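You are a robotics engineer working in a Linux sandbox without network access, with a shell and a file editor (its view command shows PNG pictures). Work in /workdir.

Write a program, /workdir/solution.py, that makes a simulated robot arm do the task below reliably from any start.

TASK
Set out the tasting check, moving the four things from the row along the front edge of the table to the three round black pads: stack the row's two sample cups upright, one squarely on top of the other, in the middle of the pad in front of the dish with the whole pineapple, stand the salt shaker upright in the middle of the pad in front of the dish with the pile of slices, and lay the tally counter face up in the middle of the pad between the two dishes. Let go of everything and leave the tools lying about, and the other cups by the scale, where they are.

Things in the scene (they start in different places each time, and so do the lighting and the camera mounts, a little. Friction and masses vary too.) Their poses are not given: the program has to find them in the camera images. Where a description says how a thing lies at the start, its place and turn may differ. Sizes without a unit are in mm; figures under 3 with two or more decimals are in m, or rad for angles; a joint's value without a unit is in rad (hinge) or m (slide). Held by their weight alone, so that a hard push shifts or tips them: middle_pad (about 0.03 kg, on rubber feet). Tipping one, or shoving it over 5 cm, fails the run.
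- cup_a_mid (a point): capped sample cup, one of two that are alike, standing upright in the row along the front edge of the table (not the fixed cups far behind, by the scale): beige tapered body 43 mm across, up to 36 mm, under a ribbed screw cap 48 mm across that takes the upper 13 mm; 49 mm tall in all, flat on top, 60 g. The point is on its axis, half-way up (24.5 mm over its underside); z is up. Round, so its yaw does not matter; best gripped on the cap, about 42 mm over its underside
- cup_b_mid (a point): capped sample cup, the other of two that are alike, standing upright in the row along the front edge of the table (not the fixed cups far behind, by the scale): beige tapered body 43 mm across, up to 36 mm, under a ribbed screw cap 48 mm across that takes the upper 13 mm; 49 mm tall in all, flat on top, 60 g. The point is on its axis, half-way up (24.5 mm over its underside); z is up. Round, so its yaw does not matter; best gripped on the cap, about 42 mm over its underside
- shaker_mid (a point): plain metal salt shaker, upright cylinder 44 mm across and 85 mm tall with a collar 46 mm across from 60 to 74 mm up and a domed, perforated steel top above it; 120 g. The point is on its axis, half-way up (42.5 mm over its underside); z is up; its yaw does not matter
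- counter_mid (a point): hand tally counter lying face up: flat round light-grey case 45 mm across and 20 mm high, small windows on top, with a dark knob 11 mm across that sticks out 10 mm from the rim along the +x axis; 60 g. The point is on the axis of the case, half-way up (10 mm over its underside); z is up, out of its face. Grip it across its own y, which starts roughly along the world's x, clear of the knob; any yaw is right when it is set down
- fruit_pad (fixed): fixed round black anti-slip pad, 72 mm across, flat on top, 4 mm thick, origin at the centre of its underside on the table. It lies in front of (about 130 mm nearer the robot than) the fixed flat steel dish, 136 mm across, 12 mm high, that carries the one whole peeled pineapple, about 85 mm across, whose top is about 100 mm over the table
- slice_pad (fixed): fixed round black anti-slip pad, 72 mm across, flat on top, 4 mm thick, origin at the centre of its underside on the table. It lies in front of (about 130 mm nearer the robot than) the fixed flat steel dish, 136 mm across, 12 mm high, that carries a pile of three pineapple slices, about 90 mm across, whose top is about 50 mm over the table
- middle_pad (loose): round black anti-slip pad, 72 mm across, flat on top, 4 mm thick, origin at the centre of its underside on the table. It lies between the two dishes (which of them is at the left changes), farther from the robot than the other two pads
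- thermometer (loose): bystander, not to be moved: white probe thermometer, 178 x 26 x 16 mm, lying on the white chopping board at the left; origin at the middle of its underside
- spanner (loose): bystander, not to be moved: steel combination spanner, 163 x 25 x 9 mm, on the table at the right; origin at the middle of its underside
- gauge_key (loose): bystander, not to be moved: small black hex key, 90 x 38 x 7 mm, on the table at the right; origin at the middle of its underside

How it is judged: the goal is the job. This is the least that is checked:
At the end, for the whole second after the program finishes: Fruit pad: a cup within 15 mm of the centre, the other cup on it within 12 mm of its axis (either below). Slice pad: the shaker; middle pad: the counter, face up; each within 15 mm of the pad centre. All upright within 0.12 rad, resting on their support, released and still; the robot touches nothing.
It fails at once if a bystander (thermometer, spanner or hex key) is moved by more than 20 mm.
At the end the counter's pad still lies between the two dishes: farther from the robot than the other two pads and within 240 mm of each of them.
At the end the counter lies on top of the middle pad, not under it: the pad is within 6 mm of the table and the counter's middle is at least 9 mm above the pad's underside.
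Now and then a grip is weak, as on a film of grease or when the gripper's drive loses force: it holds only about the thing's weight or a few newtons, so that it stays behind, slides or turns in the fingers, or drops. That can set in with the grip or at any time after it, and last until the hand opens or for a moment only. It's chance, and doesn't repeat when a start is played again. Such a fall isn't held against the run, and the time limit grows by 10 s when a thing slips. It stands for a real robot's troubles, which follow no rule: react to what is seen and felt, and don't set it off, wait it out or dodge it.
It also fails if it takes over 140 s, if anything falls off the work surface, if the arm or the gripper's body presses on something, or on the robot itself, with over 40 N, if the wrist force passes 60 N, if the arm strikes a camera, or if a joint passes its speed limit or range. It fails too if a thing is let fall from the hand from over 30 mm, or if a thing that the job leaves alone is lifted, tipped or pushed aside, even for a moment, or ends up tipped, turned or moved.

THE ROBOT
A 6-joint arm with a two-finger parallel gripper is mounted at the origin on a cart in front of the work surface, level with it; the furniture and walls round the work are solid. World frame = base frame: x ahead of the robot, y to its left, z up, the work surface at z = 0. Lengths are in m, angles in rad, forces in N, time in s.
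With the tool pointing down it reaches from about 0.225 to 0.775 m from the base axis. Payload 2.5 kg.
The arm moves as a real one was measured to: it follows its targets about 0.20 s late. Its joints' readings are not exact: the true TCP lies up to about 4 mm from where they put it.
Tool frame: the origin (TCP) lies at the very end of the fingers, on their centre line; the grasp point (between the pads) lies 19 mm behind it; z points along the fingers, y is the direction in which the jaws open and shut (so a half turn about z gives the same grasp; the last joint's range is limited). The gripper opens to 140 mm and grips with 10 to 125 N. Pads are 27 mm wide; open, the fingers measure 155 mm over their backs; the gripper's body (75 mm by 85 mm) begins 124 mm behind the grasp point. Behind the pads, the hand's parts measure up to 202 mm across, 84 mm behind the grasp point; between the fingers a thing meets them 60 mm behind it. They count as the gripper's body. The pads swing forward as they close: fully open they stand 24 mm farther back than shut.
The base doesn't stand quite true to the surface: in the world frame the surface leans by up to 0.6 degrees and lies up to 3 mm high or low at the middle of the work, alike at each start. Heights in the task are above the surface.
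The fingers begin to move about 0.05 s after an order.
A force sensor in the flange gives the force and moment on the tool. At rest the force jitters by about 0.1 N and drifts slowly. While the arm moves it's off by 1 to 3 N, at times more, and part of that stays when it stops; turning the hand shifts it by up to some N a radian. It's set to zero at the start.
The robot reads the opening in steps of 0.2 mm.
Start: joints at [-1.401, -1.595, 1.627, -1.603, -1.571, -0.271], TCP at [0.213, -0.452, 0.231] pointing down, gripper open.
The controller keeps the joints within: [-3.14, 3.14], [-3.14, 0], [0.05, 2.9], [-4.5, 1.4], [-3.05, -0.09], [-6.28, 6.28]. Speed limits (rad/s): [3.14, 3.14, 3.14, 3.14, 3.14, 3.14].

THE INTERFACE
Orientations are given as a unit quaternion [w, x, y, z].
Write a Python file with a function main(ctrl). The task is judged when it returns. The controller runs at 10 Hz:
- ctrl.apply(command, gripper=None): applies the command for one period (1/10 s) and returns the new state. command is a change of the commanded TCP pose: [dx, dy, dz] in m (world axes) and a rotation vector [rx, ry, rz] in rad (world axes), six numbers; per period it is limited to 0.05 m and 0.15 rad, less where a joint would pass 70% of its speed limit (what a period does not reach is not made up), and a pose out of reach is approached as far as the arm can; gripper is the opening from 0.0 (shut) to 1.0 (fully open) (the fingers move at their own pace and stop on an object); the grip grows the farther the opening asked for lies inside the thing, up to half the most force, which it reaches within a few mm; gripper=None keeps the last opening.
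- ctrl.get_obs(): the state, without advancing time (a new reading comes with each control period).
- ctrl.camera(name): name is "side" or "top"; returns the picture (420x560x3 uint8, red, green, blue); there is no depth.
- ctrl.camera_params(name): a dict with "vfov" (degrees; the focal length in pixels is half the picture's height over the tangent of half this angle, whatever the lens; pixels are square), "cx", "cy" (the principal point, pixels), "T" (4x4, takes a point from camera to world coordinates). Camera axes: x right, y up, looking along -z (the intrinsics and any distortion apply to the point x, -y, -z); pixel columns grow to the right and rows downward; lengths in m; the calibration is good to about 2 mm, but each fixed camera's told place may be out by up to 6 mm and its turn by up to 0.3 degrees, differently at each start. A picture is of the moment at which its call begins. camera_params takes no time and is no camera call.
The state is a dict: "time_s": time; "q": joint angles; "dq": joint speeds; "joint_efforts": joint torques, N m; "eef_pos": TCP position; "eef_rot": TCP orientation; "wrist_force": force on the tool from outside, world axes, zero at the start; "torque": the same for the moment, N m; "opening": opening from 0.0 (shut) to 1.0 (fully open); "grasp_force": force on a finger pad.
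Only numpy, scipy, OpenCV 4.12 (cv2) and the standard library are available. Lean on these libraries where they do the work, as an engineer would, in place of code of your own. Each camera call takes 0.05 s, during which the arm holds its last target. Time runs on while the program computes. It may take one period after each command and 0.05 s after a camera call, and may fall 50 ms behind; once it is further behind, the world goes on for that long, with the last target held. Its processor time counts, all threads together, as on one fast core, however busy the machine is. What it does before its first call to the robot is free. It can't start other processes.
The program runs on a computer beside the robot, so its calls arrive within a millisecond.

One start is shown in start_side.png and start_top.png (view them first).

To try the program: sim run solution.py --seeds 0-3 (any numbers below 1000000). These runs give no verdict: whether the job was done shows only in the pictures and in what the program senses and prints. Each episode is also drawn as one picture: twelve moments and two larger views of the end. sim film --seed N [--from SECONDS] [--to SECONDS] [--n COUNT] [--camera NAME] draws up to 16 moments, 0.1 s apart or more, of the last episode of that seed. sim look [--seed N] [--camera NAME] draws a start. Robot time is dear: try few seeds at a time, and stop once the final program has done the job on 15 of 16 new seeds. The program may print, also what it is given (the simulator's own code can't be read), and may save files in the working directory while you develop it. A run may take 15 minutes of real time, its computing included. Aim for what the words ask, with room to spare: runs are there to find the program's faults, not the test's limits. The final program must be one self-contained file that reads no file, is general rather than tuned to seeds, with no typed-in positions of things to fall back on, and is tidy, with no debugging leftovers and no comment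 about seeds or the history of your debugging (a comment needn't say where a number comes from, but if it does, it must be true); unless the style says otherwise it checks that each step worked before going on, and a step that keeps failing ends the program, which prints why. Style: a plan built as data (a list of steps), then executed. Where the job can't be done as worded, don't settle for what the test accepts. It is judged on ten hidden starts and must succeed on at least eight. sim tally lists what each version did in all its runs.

```bash
cd /workdir; ls -la; sim --help; nproc; python3 -V
```

View /workdir/start_side.png

View /workdir/start_top.png

```text
total 668
drwxr-xr-x  3 agent agent   4096 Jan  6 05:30 .
drwxr-xr-x 23 root  root    4096 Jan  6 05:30 ..
drwxr-xr-x  2 agent agent   4096 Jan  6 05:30 pics
-rw-r--r--  1 agent agent 418585 Jan  1  1970 start_side.png
-rw-r--r--  1 agent agent 249386 Jan  1  1970 start_top.png
usage: sim [-h] {run,look,film,tally} ...

positional arguments:
  {run,look,film,tally}

options:
  -h, --help            show this help message and exit
4
Python 3.13.15
```

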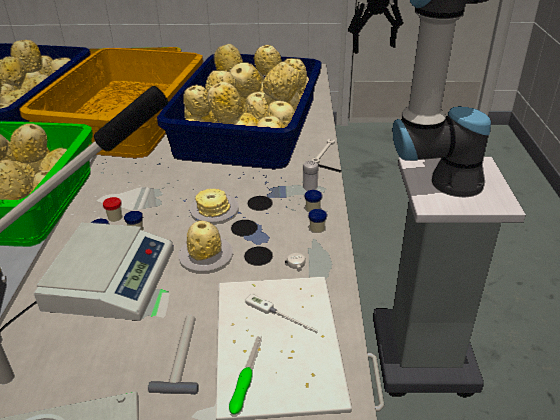

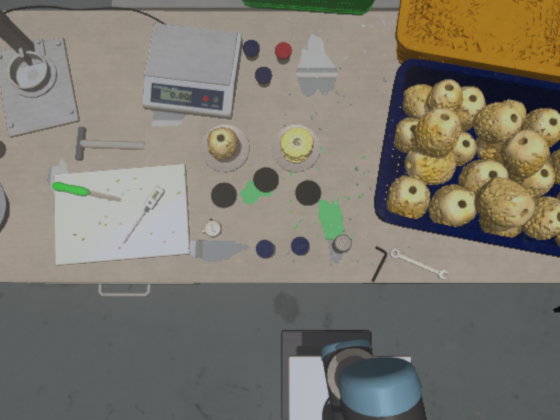

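```bash
cd /workdir; for c in run look film tally; do sim $c --help; done; ls pics
cat > probe.py <<'E'
import numpy as np, cv2, pickle, time
def main(ctrl):
    o=ctrl.get_obs(); print(o)
    d={'obs':o}
    for n in ('side','top'):
        p=ctrl.camera_params(n); print(n,p)
        d[n]=[ctrl.camera(n) for _ in range(3)]; d[n+'_p']=p
    pickle.dump(d,open('data/s_%d.pkl'%(time.time_ns()%10**12),'wb'))
E
mkdir -p data; time sim run probe.py --seeds 0; ls data pics
```

```text
usage: sim run [-h] [--seeds SEEDS] [--film] program

positional arguments:
  program

options:
  -h, --help     show this help message and exit
  --seeds SEEDS
  --film
usage: sim look [-h] [--seed SEED] [--camera CAMERA]

options:
  -h, --help       show this help message and exit
  --seed SEED
  --camera CAMERA
usage: sim film [-h] [--seed SEED] [--from START] [--to STOP] [--n N]
                [--camera CAMERA]

options:
  -h, --help       show this help message and exit
  --seed SEED
  --from START
  --to STOP
  --n N
  --camera CAMERA
usage: sim tally [-h] [program]

positional arguments:
  program

options:
  -h, --help  show this help message and exit
seed 0: ran (1.6 s)
  peaks (forces smoothed over 0.04 s; joint_speed as a share of its limit): {'wrist_N': 0.02, 'joint_speed': 0.0}
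  printed:
    {'time_s': 0.0, 'q': array([-1.401324, -1.594512,  1.627248, -1.603488, -1.5708  , -0.271368]), 'dq': array([ 2.22784727e-04, -3.55921461e-04, -5.04975658e-04, -2.83113030e-04,
           -3.54573840e-04, -3.82737815e-05]), 'joint_efforts': array([ 4.57559643e-02, -2.30348485e+01, -2.36786022e+01, -2.61838800e+00,
           -1.28583281e-02,  1.65429804e-03]), 'eef_pos': array([ 0.21332308, -0.45219516,  0.23117984]), 'eef_rot': array([-1.52188039e-05,  8.44600379e-01, -5.35397235e-01, -1.62165750e-05]), 'wrist_force': array([0., 0., 0.]), 'torque': array([-4.91877605e-05, -6.92087504e-04,  4.18650929e-04]), 'grasp_force': 0.0, 'opening': 1.0006857142857142}
    side {'vfov': 41.17191697546577, 'cx': 282.2284365986184, 'cy': 203.36166194166626, 'T': array([[-0.99946207,  0.00398544, -0.03255291,  0.47029282],
           [-0.02944733, -0.54600369,  0.83726509,  1.43015108],
           [-0.01443714,  0.83777329,  0.54582734,  0.880889  ],
           [ 0.        ,  0.        ,  0.        ,  1.        ]])}
    top {'vfov': 44.75795323766927, 'cx': 279.2759756994868, 'cy': 208.19915460317003, 'T': array([[ 0.00259295,  0.98600887, -0.16667272,  0.32002555],
           [-0.99996585,  0.00386452,  0.00730529,  0.20774678],
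           [ 0.00784719,  0.16664808,  0.98598521,  1.35597282],
           [ 0.        ,  0.        ,  0.        ,  1.        ]])}
1 run
data:
s_445554610861.pkl

pics:

real	0m7.995s
user	0m0.020s
sys	0m0.004s
```

```bash
cd /workdir; rm data/*; for s in 0 1 2 3 4 5 6 7; do sim run probe.py --seeds $s | head -1; mv data/s_*.pkl data/start$s.pkl; done; ls data pics; sim look --seed 1; ls pics .
cat > view.py <<'E'
import pickle,cv2,numpy as np
np.set_printoptions(precision=4,suppress=True)
T=[];S=[]
for s in range(8):
    d=pickle.load(open(f'data/start{s}.pkl','rb'))
    T.append(cv2.resize(d['top'][0][100:300,160:420],None,fx=3,fy=3,interpolation=cv2.INTER_CUBIC))
    S.append(cv2.resize(d['side'][0][130:310,140:380],None,fx=3.25,fy=3.25,interpolation=cv2.INTER_CUBIC))
    for n in('top','side'):print(s,n,d[n+'_p']['T'][:3,3],d[n+'_p']['T'][:3,2],d[n+'_p']['vfov'],np.std(d[n][0].astype(float)-d[n][1]))
for k in range(2):
  for nm,L in(('t',T),('s',S)):
    L=L[4*k:4*k+4]
    cv2.imwrite(f'v{nm}{k}.png',np.vstack([np.hstack(L[:2]),np.hstack(L[2:])])[...,::-1])
E
python3 view.py
```

```text
seed 0: ran (1.6 s)
seed 1: ran (1.6 s)
seed 2: ran (1.6 s)
seed 3: ran (1.6 s)
seed 4: ran (1.6 s)
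seed 5: ran (1.6 s)
seed 6: ran (1.6 s)
seed 7: ran (1.6 s)
data:
start0.pkl
start1.pkl
start2.pkl
start3.pkl
start4.pkl
start5.pkl
start6.pkl
start7.pkl

pics:
picture: /workdir/pics/look_1.png
.:
data
pics
probe.py
start_side.png
start_top.png

pics:
look_1.png
0 top [0.32   0.2077 1.356 ] [-0.1667  0.0073  0.986 ] 44.75795323766927 0.608209817544749
0 side [0.4703 1.4302 0.8809] [-0.0326  0.8373  0.5458] 41.17191697546577 3.610998196624887
1 top [0.3198 0.197  1.3515] [-0.1424  0.0122  0.9897] 44.75795323766927 0.6160480879781036
1 side [0.4878 1.4353 0.9041] [-0.0185  0.8303  0.5571] 41.17191697546577 3.559003224598111
2 top [0.306  0.1897 1.3804] [-0.1624  0.0028  0.9867] 44.75795323766927 0.6118135573229496
2 side [0.4929 1.4302 0.8993] [-0.0351  0.8281  0.5595] 41.17191697546577 3.5048521129719203
3 top [0.3213 0.1892 1.3754] [-0.1496  0.0029  0.9887] 44.75795323766927 0.6126486194888848
3 side [0.4699 1.4277 0.8959] [-0.041   0.8263  0.5618] 41.17191697546577 3.787807841221752
4 top [0.322  0.1952 1.3482] [-0.1684  0.0146  0.9856] 44.75795323766927 0.6221532914513258
4 side [0.4768 1.4365 0.9046] [-0.0414  0.835   0.5487] 41.17191697546577 3.760782573707954
5 top [0.2963 0.1956 1.3781] [-0.174   0.0098  0.9847] 44.75795323766927 0.6288008464026813
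5 side [0.4988 1.425  0.8901] [-0.0163  0.8262  0.5631] 41.17191697546577 3.7436642946829077
6 top [0.3041 0.1769 1.3791] [-0.1589  0.0007  0.9873] 44.75795323766927 0.6122219685214048
6 side [0.4731 1.4252 0.9051] [-0.0339  0.821   0.5699] 41.17191697546577 3.6734293071650326
7 top [0.3211 0.2059 1.3482] [-0.1499  0.0327  0.9882] 44.75795323766927 0.6346243104554788
7 side [0.4721 1.4111 0.8753] [-0.0364  0.8358  0.5478] 41.17191697546577 3.505395753624267
```

View /workdir/vt0.png

View /workdir/vs0.png

View /workdir/vt1.png

View /workdir/vs1.png

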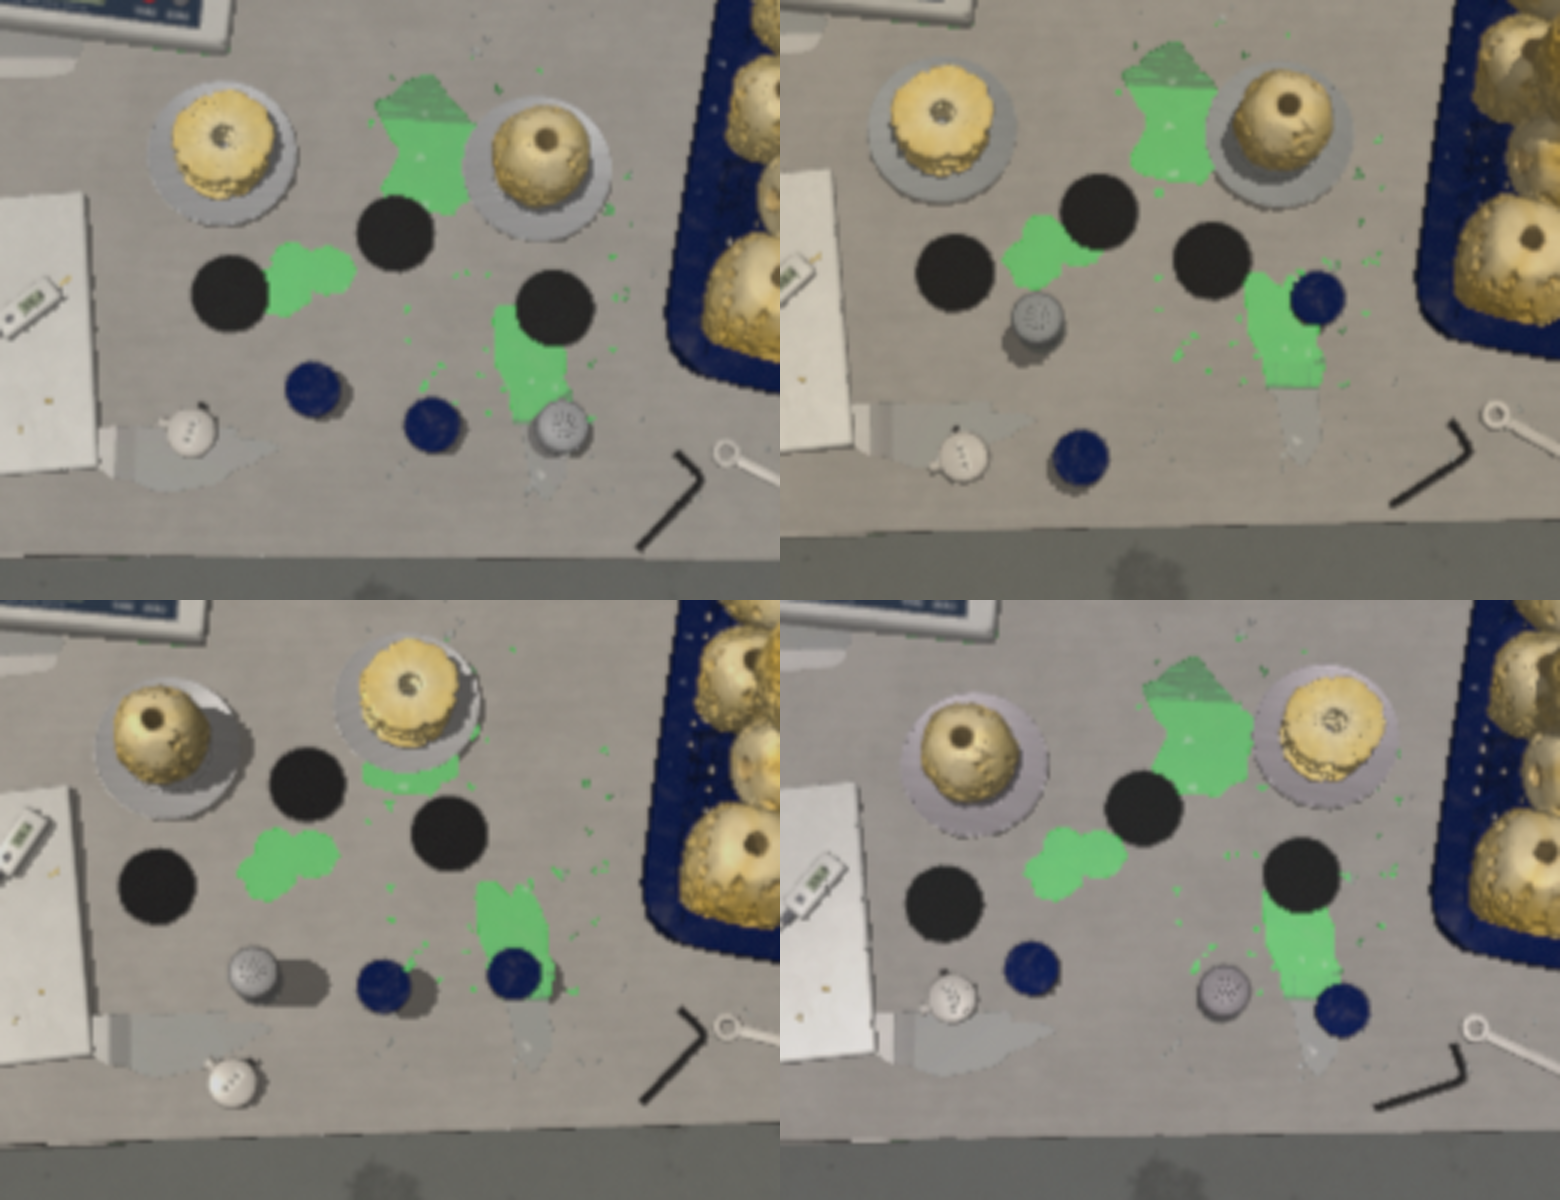

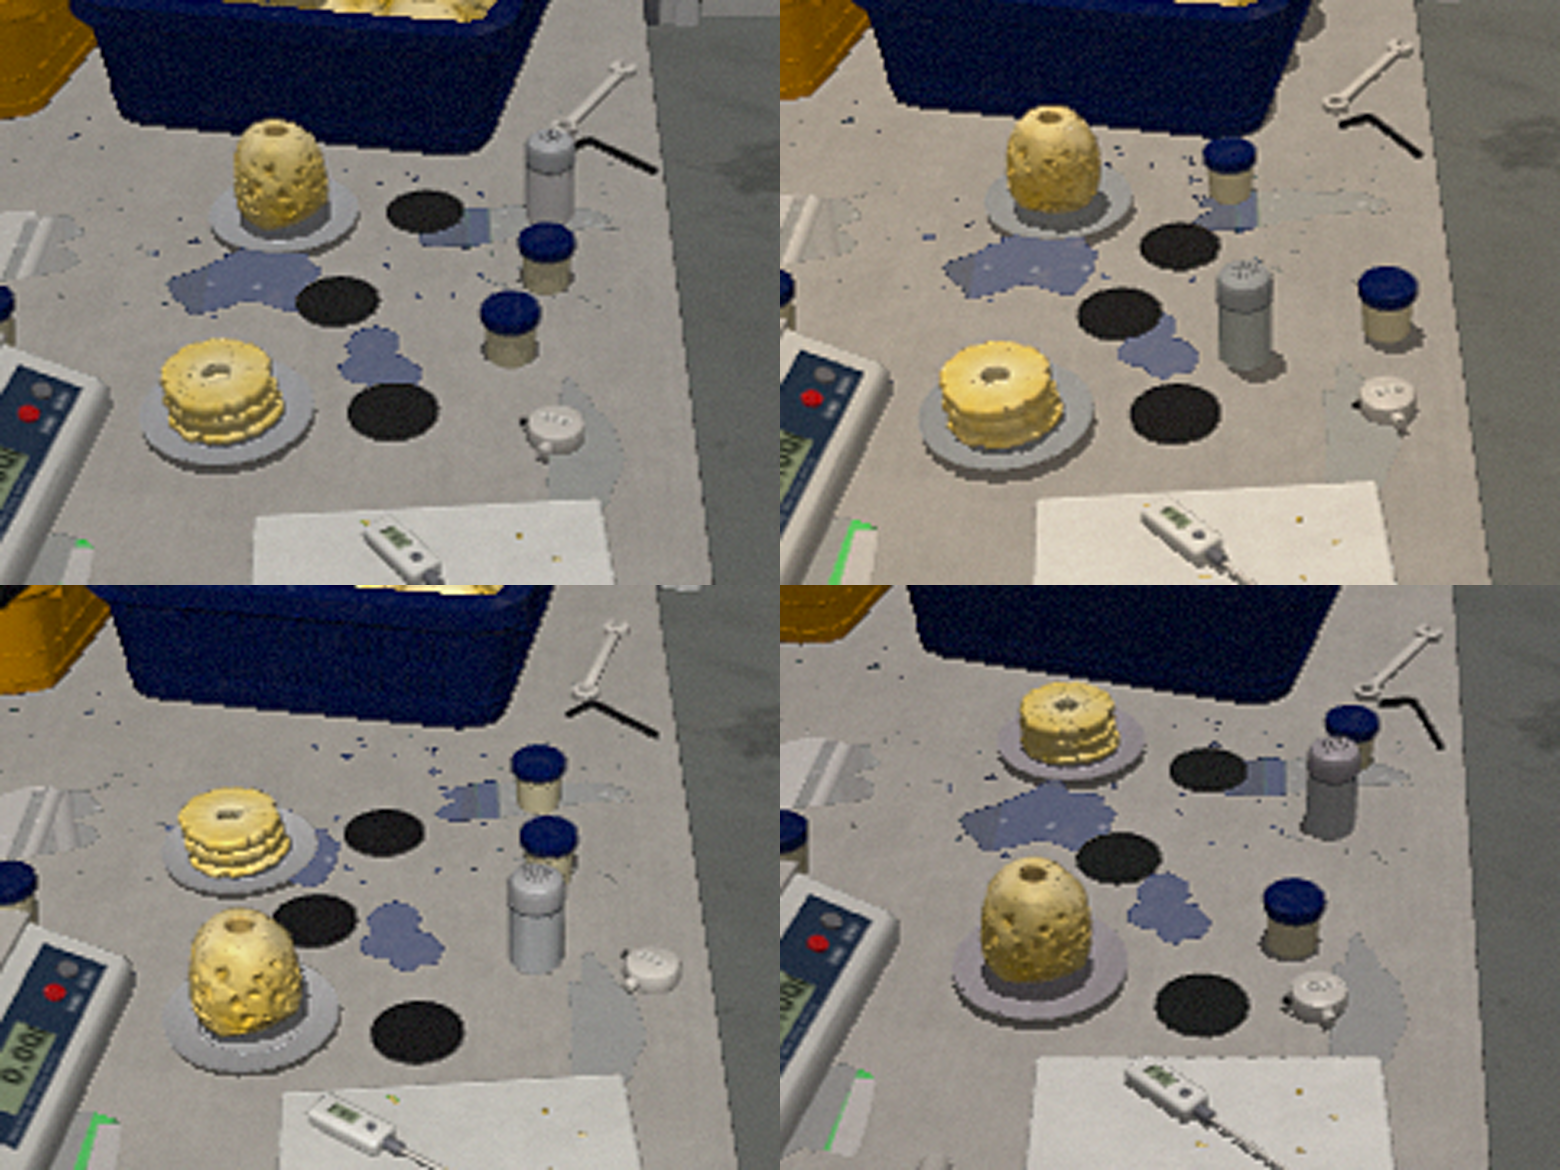

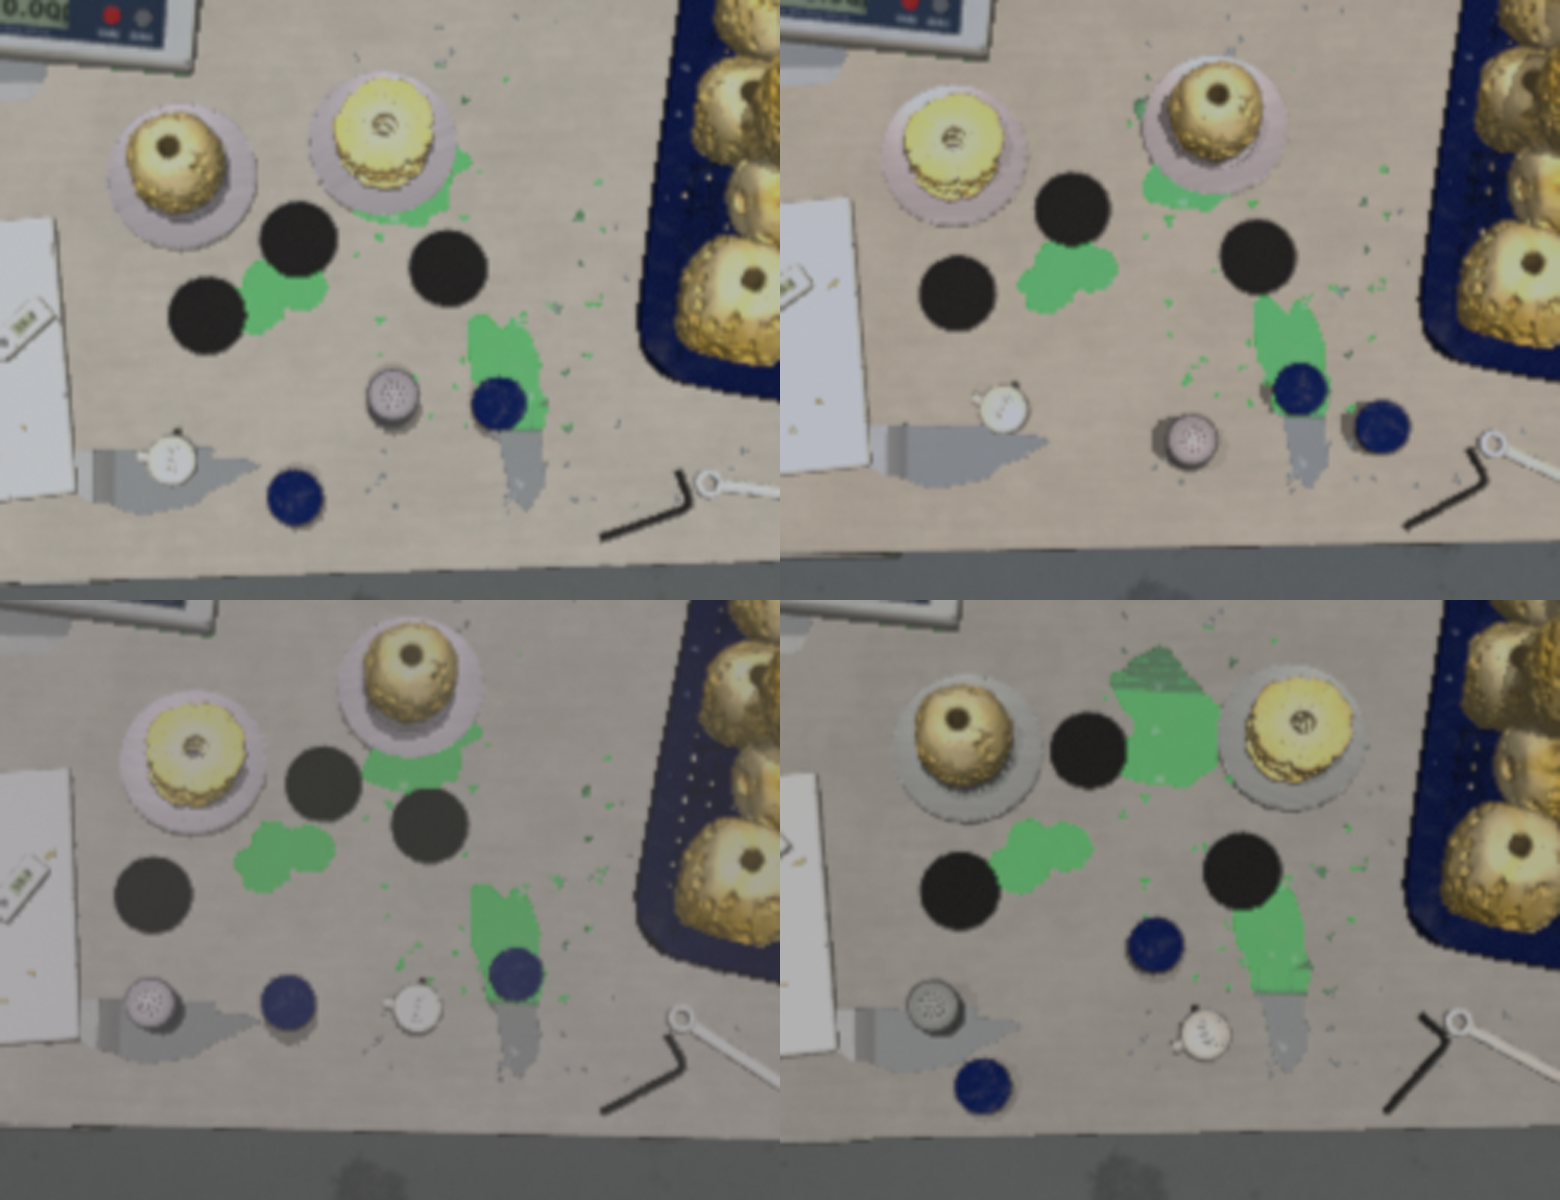

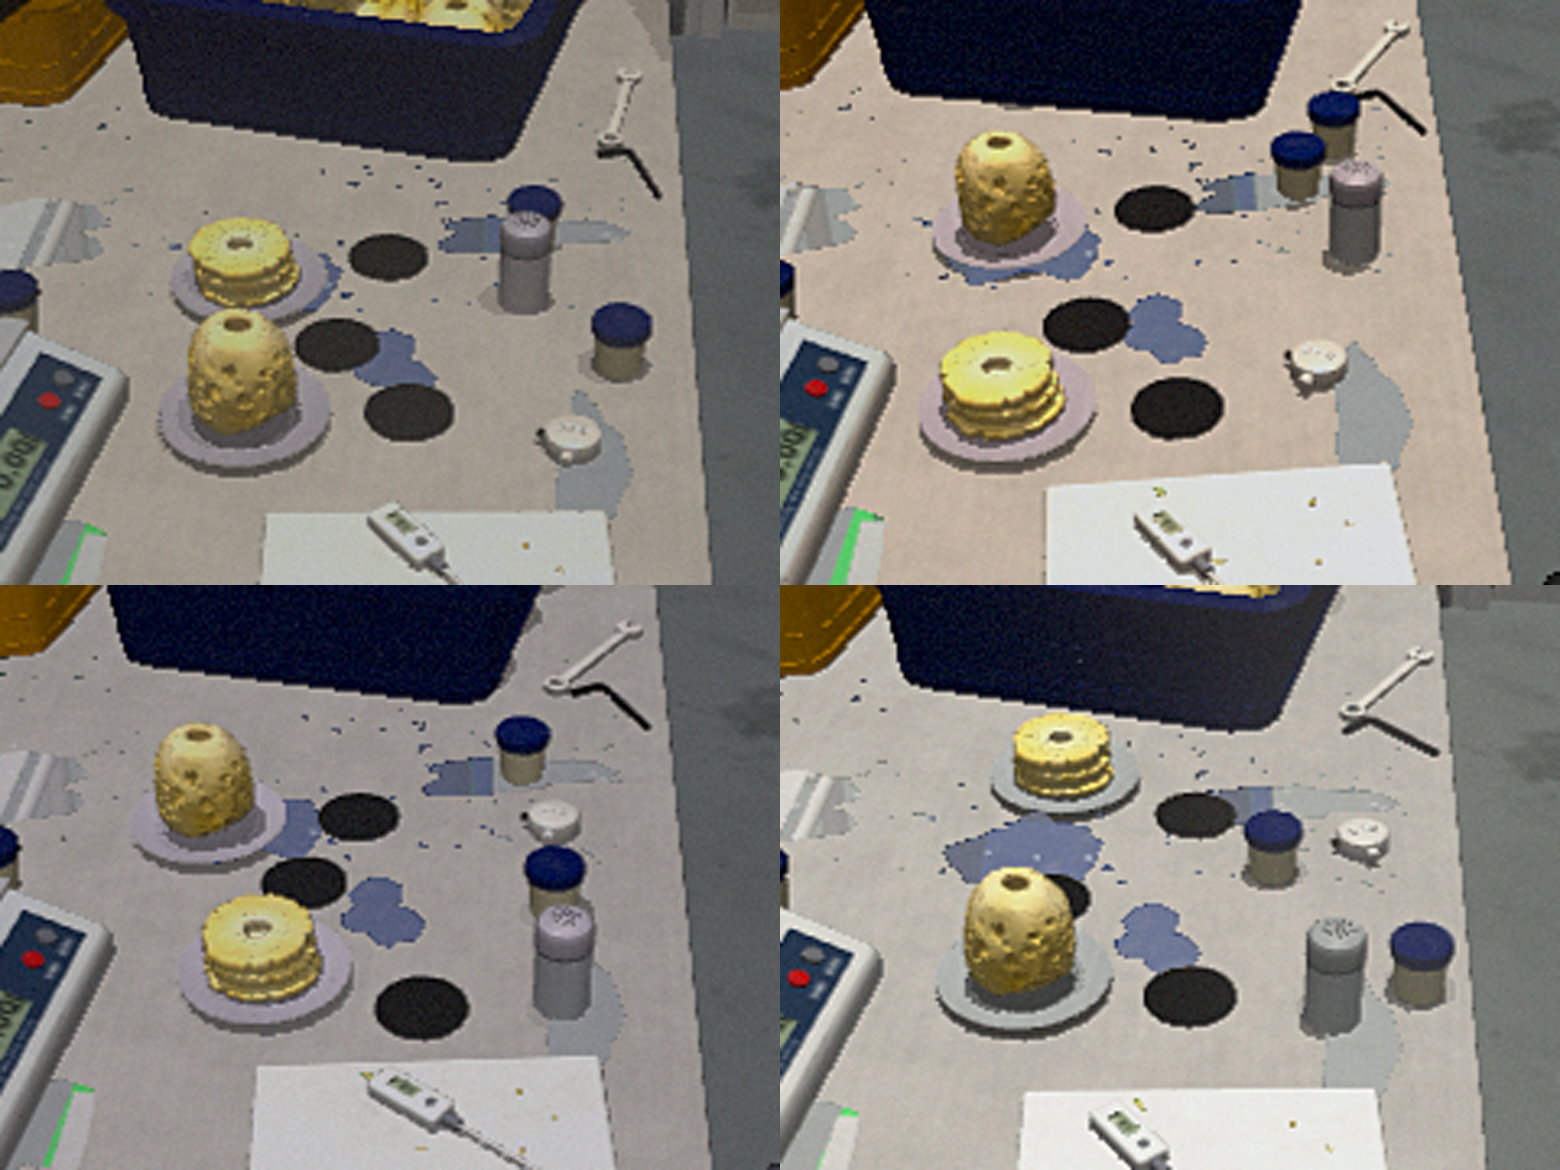

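```bash
cd /workdir; cat > probe2.py <<'E'
import numpy as np, cv2, pickle
from scipy.spatial.transform import Rotation as R
def rot(o): w,x,y,z=o['eef_rot']; return R.from_quat([x,y,z,w])
def down(yaw):
    a=np.array([np.cos(yaw),np.sin(yaw),0]); z=np.array([0,0,-1.]); return R.from_matrix(np.c_[np.cross(a,z),a,z])
def main(ctrl):
    o=ctrl.get_obs(); st={'p':o['eef_pos'].copy(),'r':rot(o)}
    print(rot(o).as_matrix())
    L=[]
    def go(p,r,g=None,v=.3):
        p=np.array(p); d=p-st['p']; rv=(r*st['r'].inv()).as_rotvec()
        n=int(max(np.linalg.norm(d)/v,np.linalg.norm(rv)/1.0,.3)*15)+1
        s=np.linspace(0,1,n+1); s=3*s*s-2*s**3
        for k in np.diff(s): o=ctrl.apply(np.r_[d*k,rv*k],g)
        st['p']=p;st['r']=r
        for i in range(7):
            o=ctrl.apply(np.zeros(6)); print(' ',i,np.round((o['eef_pos']-p)*1e3,1),np.round(o['wrist_force'],2),round(o['opening'],3))
        print(o['time_s'],o['q'].round(2))
    def snap(): L.append(dict(obs=ctrl.get_obs(),**{n:ctrl.camera(n) for n in('top','side')}))
    snap()
    go([.3,-.17,.24],down(np.pi)); snap()
    go([.45,.15,.16],down(np.pi)); snap()
    go([.45,.15,.16],down(np.pi),0.); snap()
    go([.45,.15,.16],down(-np.pi/2),1.); snap()
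    go([.62,.15,.16],down(-np.pi/2),1.); snap()
    go([.45,.15,.16],R.from_rotvec([0,-.7,0])*down(-np.pi/2),0.5); snap()
    pickle.dump((L,{n:ctrl.camera_params(n) for n in('top','side')}),open('data/p2.pkl','wb'))
E
sim run probe2.py --seeds 0
python3 - <<'E'
import pickle,cv2,numpy as np
L,P=pickle.load(open('data/p2.pkl','rb'))
def proj(p,X):
    f=210/np.tan(np.radians(p['vfov'])/2);c=(np.linalg.inv(p['T'])@np.r_[X,1])[:3]
    return p['cx']+f*c[0]/-c[2],p['cy']-f*c[1]/-c[2]
for n in('top','side'):
    I=[]
    for l in L[1:]:
        u,v=proj(P[n],l['obs']['eef_pos'])
        im=cv2.resize(l[n],None,fx=2,fy=2,interpolation=cv2.INTER_CUBIC);cv2.circle(im,(int(2*u+1),int(2*v+1)),2,(255,0,0),-1)
        I.append(im[200:760,320:920] if n=='top' else im[0:560,320:920])
    cv2.imwrite(n+'.png',np.vstack([np.hstack(I[:3]),np.hstack(I[3:])])[...,::-1])
E
```

```text
seed 0: ran (14.5 s)
  peaks (forces smoothed over 0.04 s; joint_speed as a share of its limit): {'wrist_N': 1.37, 'joint_speed': 0.46}
  printed:
    [[ 4.26699601e-01 -9.04393415e-01 -1.10968398e-05]
     [-9.04393414e-01 -4.26699602e-01  4.30722338e-05]
     [-4.36892618e-05 -8.34299621e-06 -9.99999999e-01]]
      0 [-1.7 -6.8 -0.1] [ 3.47 -1.09 -0.26] 1.001
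      1 [-0.7 -2.6 -0. ] [ 3.58 -1.31 -0.31] 1.001
      2 [-0.2 -1.   0. ] [ 3.78 -1.39 -0.25] 1.001
      3 [-0.1 -0.4  0. ] [ 3.66 -1.69 -0.15] 1.001
      4 [-0.  -0.1  0. ] [ 3.6  -1.58 -0.33] 1.001
      5 [ 0.  -0.1 -0. ] [ 3.42 -1.49 -0.5 ] 1.001
      6 [ 0. -0. -0.] [ 3.42 -1.41 -0.48] 1.001
    2.3 [-0.91 -1.99  1.91 -1.49 -1.57  0.66]
      0 [-2.3 -5.1  1.3] [ 3.17 -1.05 -0.25] 1.001
      1 [-0.9 -2.   0.5] [ 3.78 -1.5  -0.09] 1.001
      2 [-0.3 -0.7  0.2] [ 3.62 -1.46 -0.1 ] 1.001
      3 [-0.1 -0.3  0.1] [ 3.21 -1.52  0.  ] 1.001
      4 [-0.  -0.1  0. ] [ 3.45 -1.61 -0.24] 1.001
      5 [ 0.  -0.1  0. ] [ 3.4  -1.61 -0.25] 1.001
      6 [-0. -0.  0.] [ 3.21 -1.64 -0.04] 1.001
    5.0 [ 0.04 -1.64  1.85 -1.78 -1.57  1.61]
      0 [ 0. -0.  0.] [ 3.07 -1.56 -0.14] 0.037
      1 [0. 0. 0.] [ 3.23 -1.68 -0.25] 0.0
      2 [0. 0. 0.] [ 3.28 -1.7  -0.06] 0.0
      3 [ 0. -0.  0.] [ 3.54 -1.74  0.02] 0.0
      4 [ 0. -0.  0.] [ 3.31 -1.53  0.06] 0.0
      5 [ 0. -0.  0.] [ 3.33 -1.66 -0.04] 0.0
      6 [0. 0. 0.] [ 3.22 -1.74 -0.12] 0.0
    6.3 [ 0.04 -1.64  1.85 -1.78 -1.57  1.61]
      0 [ 0. -0.  0.] [-9.23 -3.65 -0.23] 0.999
      1 [ 0. -0.  0.] [-9.29 -3.87  0.05] 0.999
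      2 [-0. -0. -0.] [-9.44 -3.7  -0.04] 0.999
      3 [ 0. -0.  0.] [-9.33 -3.9  -0.08] 0.999
      4 [0. 0. 0.] [-9.28 -3.95  0.04] 0.999
      5 [ 0. -0.  0.] [-9.11 -3.95 -0.03] 0.999
      6 [ 0. -0.  0.] [-9.49 -3.91 -0.13] 0.999
    9.5 [ 0.04 -1.64  1.85 -1.78 -1.57  0.04]
      0 [-10.   -0.1   0.2] [-7.85 -3.73  0.16] 0.999
      1 [-3.9 -0.   0. ] [-8.37 -3.55  0.29] 0.999
      2 [-1.4 -0.  -0. ] [-9.36 -3.62 -0.09] 0.999
      3 [-0.5 -0.  -0. ] [-9.15 -3.31  0.2 ] 0.999
      4 [-0.2 -0.   0. ] [-9.08 -3.35 -0.32] 0.999
      5 [-0.1 -0.  -0. ] [-9.31 -3.68 -0.09] 0.999
      6 [ 0. -0.  0.] [-9.27 -3.44 -0.15] 0.999
    11.2 [ 0.03 -1.24  1.4  -1.73 -1.57  0.03]
      0 [7.3 0.2 0.1] [-7.73 -3.01 -4.75] 0.5
      1 [2.8 0.1 0. ] [-6.8  -3.19 -4.48] 0.5
      2 [1.1 0.  0.1] [-6.69 -3.54 -4.72] 0.5
      3 [0.4 0.  0. ] [-6.53 -3.14 -4.52] 0.5
      4 [ 0.2 -0.   0.1] [-6.36 -3.23 -4.44] 0.5
      5 [ 0.1 -0.   0. ] [-6.31 -3.53 -4.64] 0.5
      6 [ 0. -0.  0.] [-6.32 -3.44 -4.76] 0.5
    13.1 [ 0.07 -2.01  2.51 -2.77 -1.61  0.05]
seed 0 drawn, picture: /workdir/pics/film_10_0.png
1 run
```

View /workdir/top.png

View /workdir/side.png

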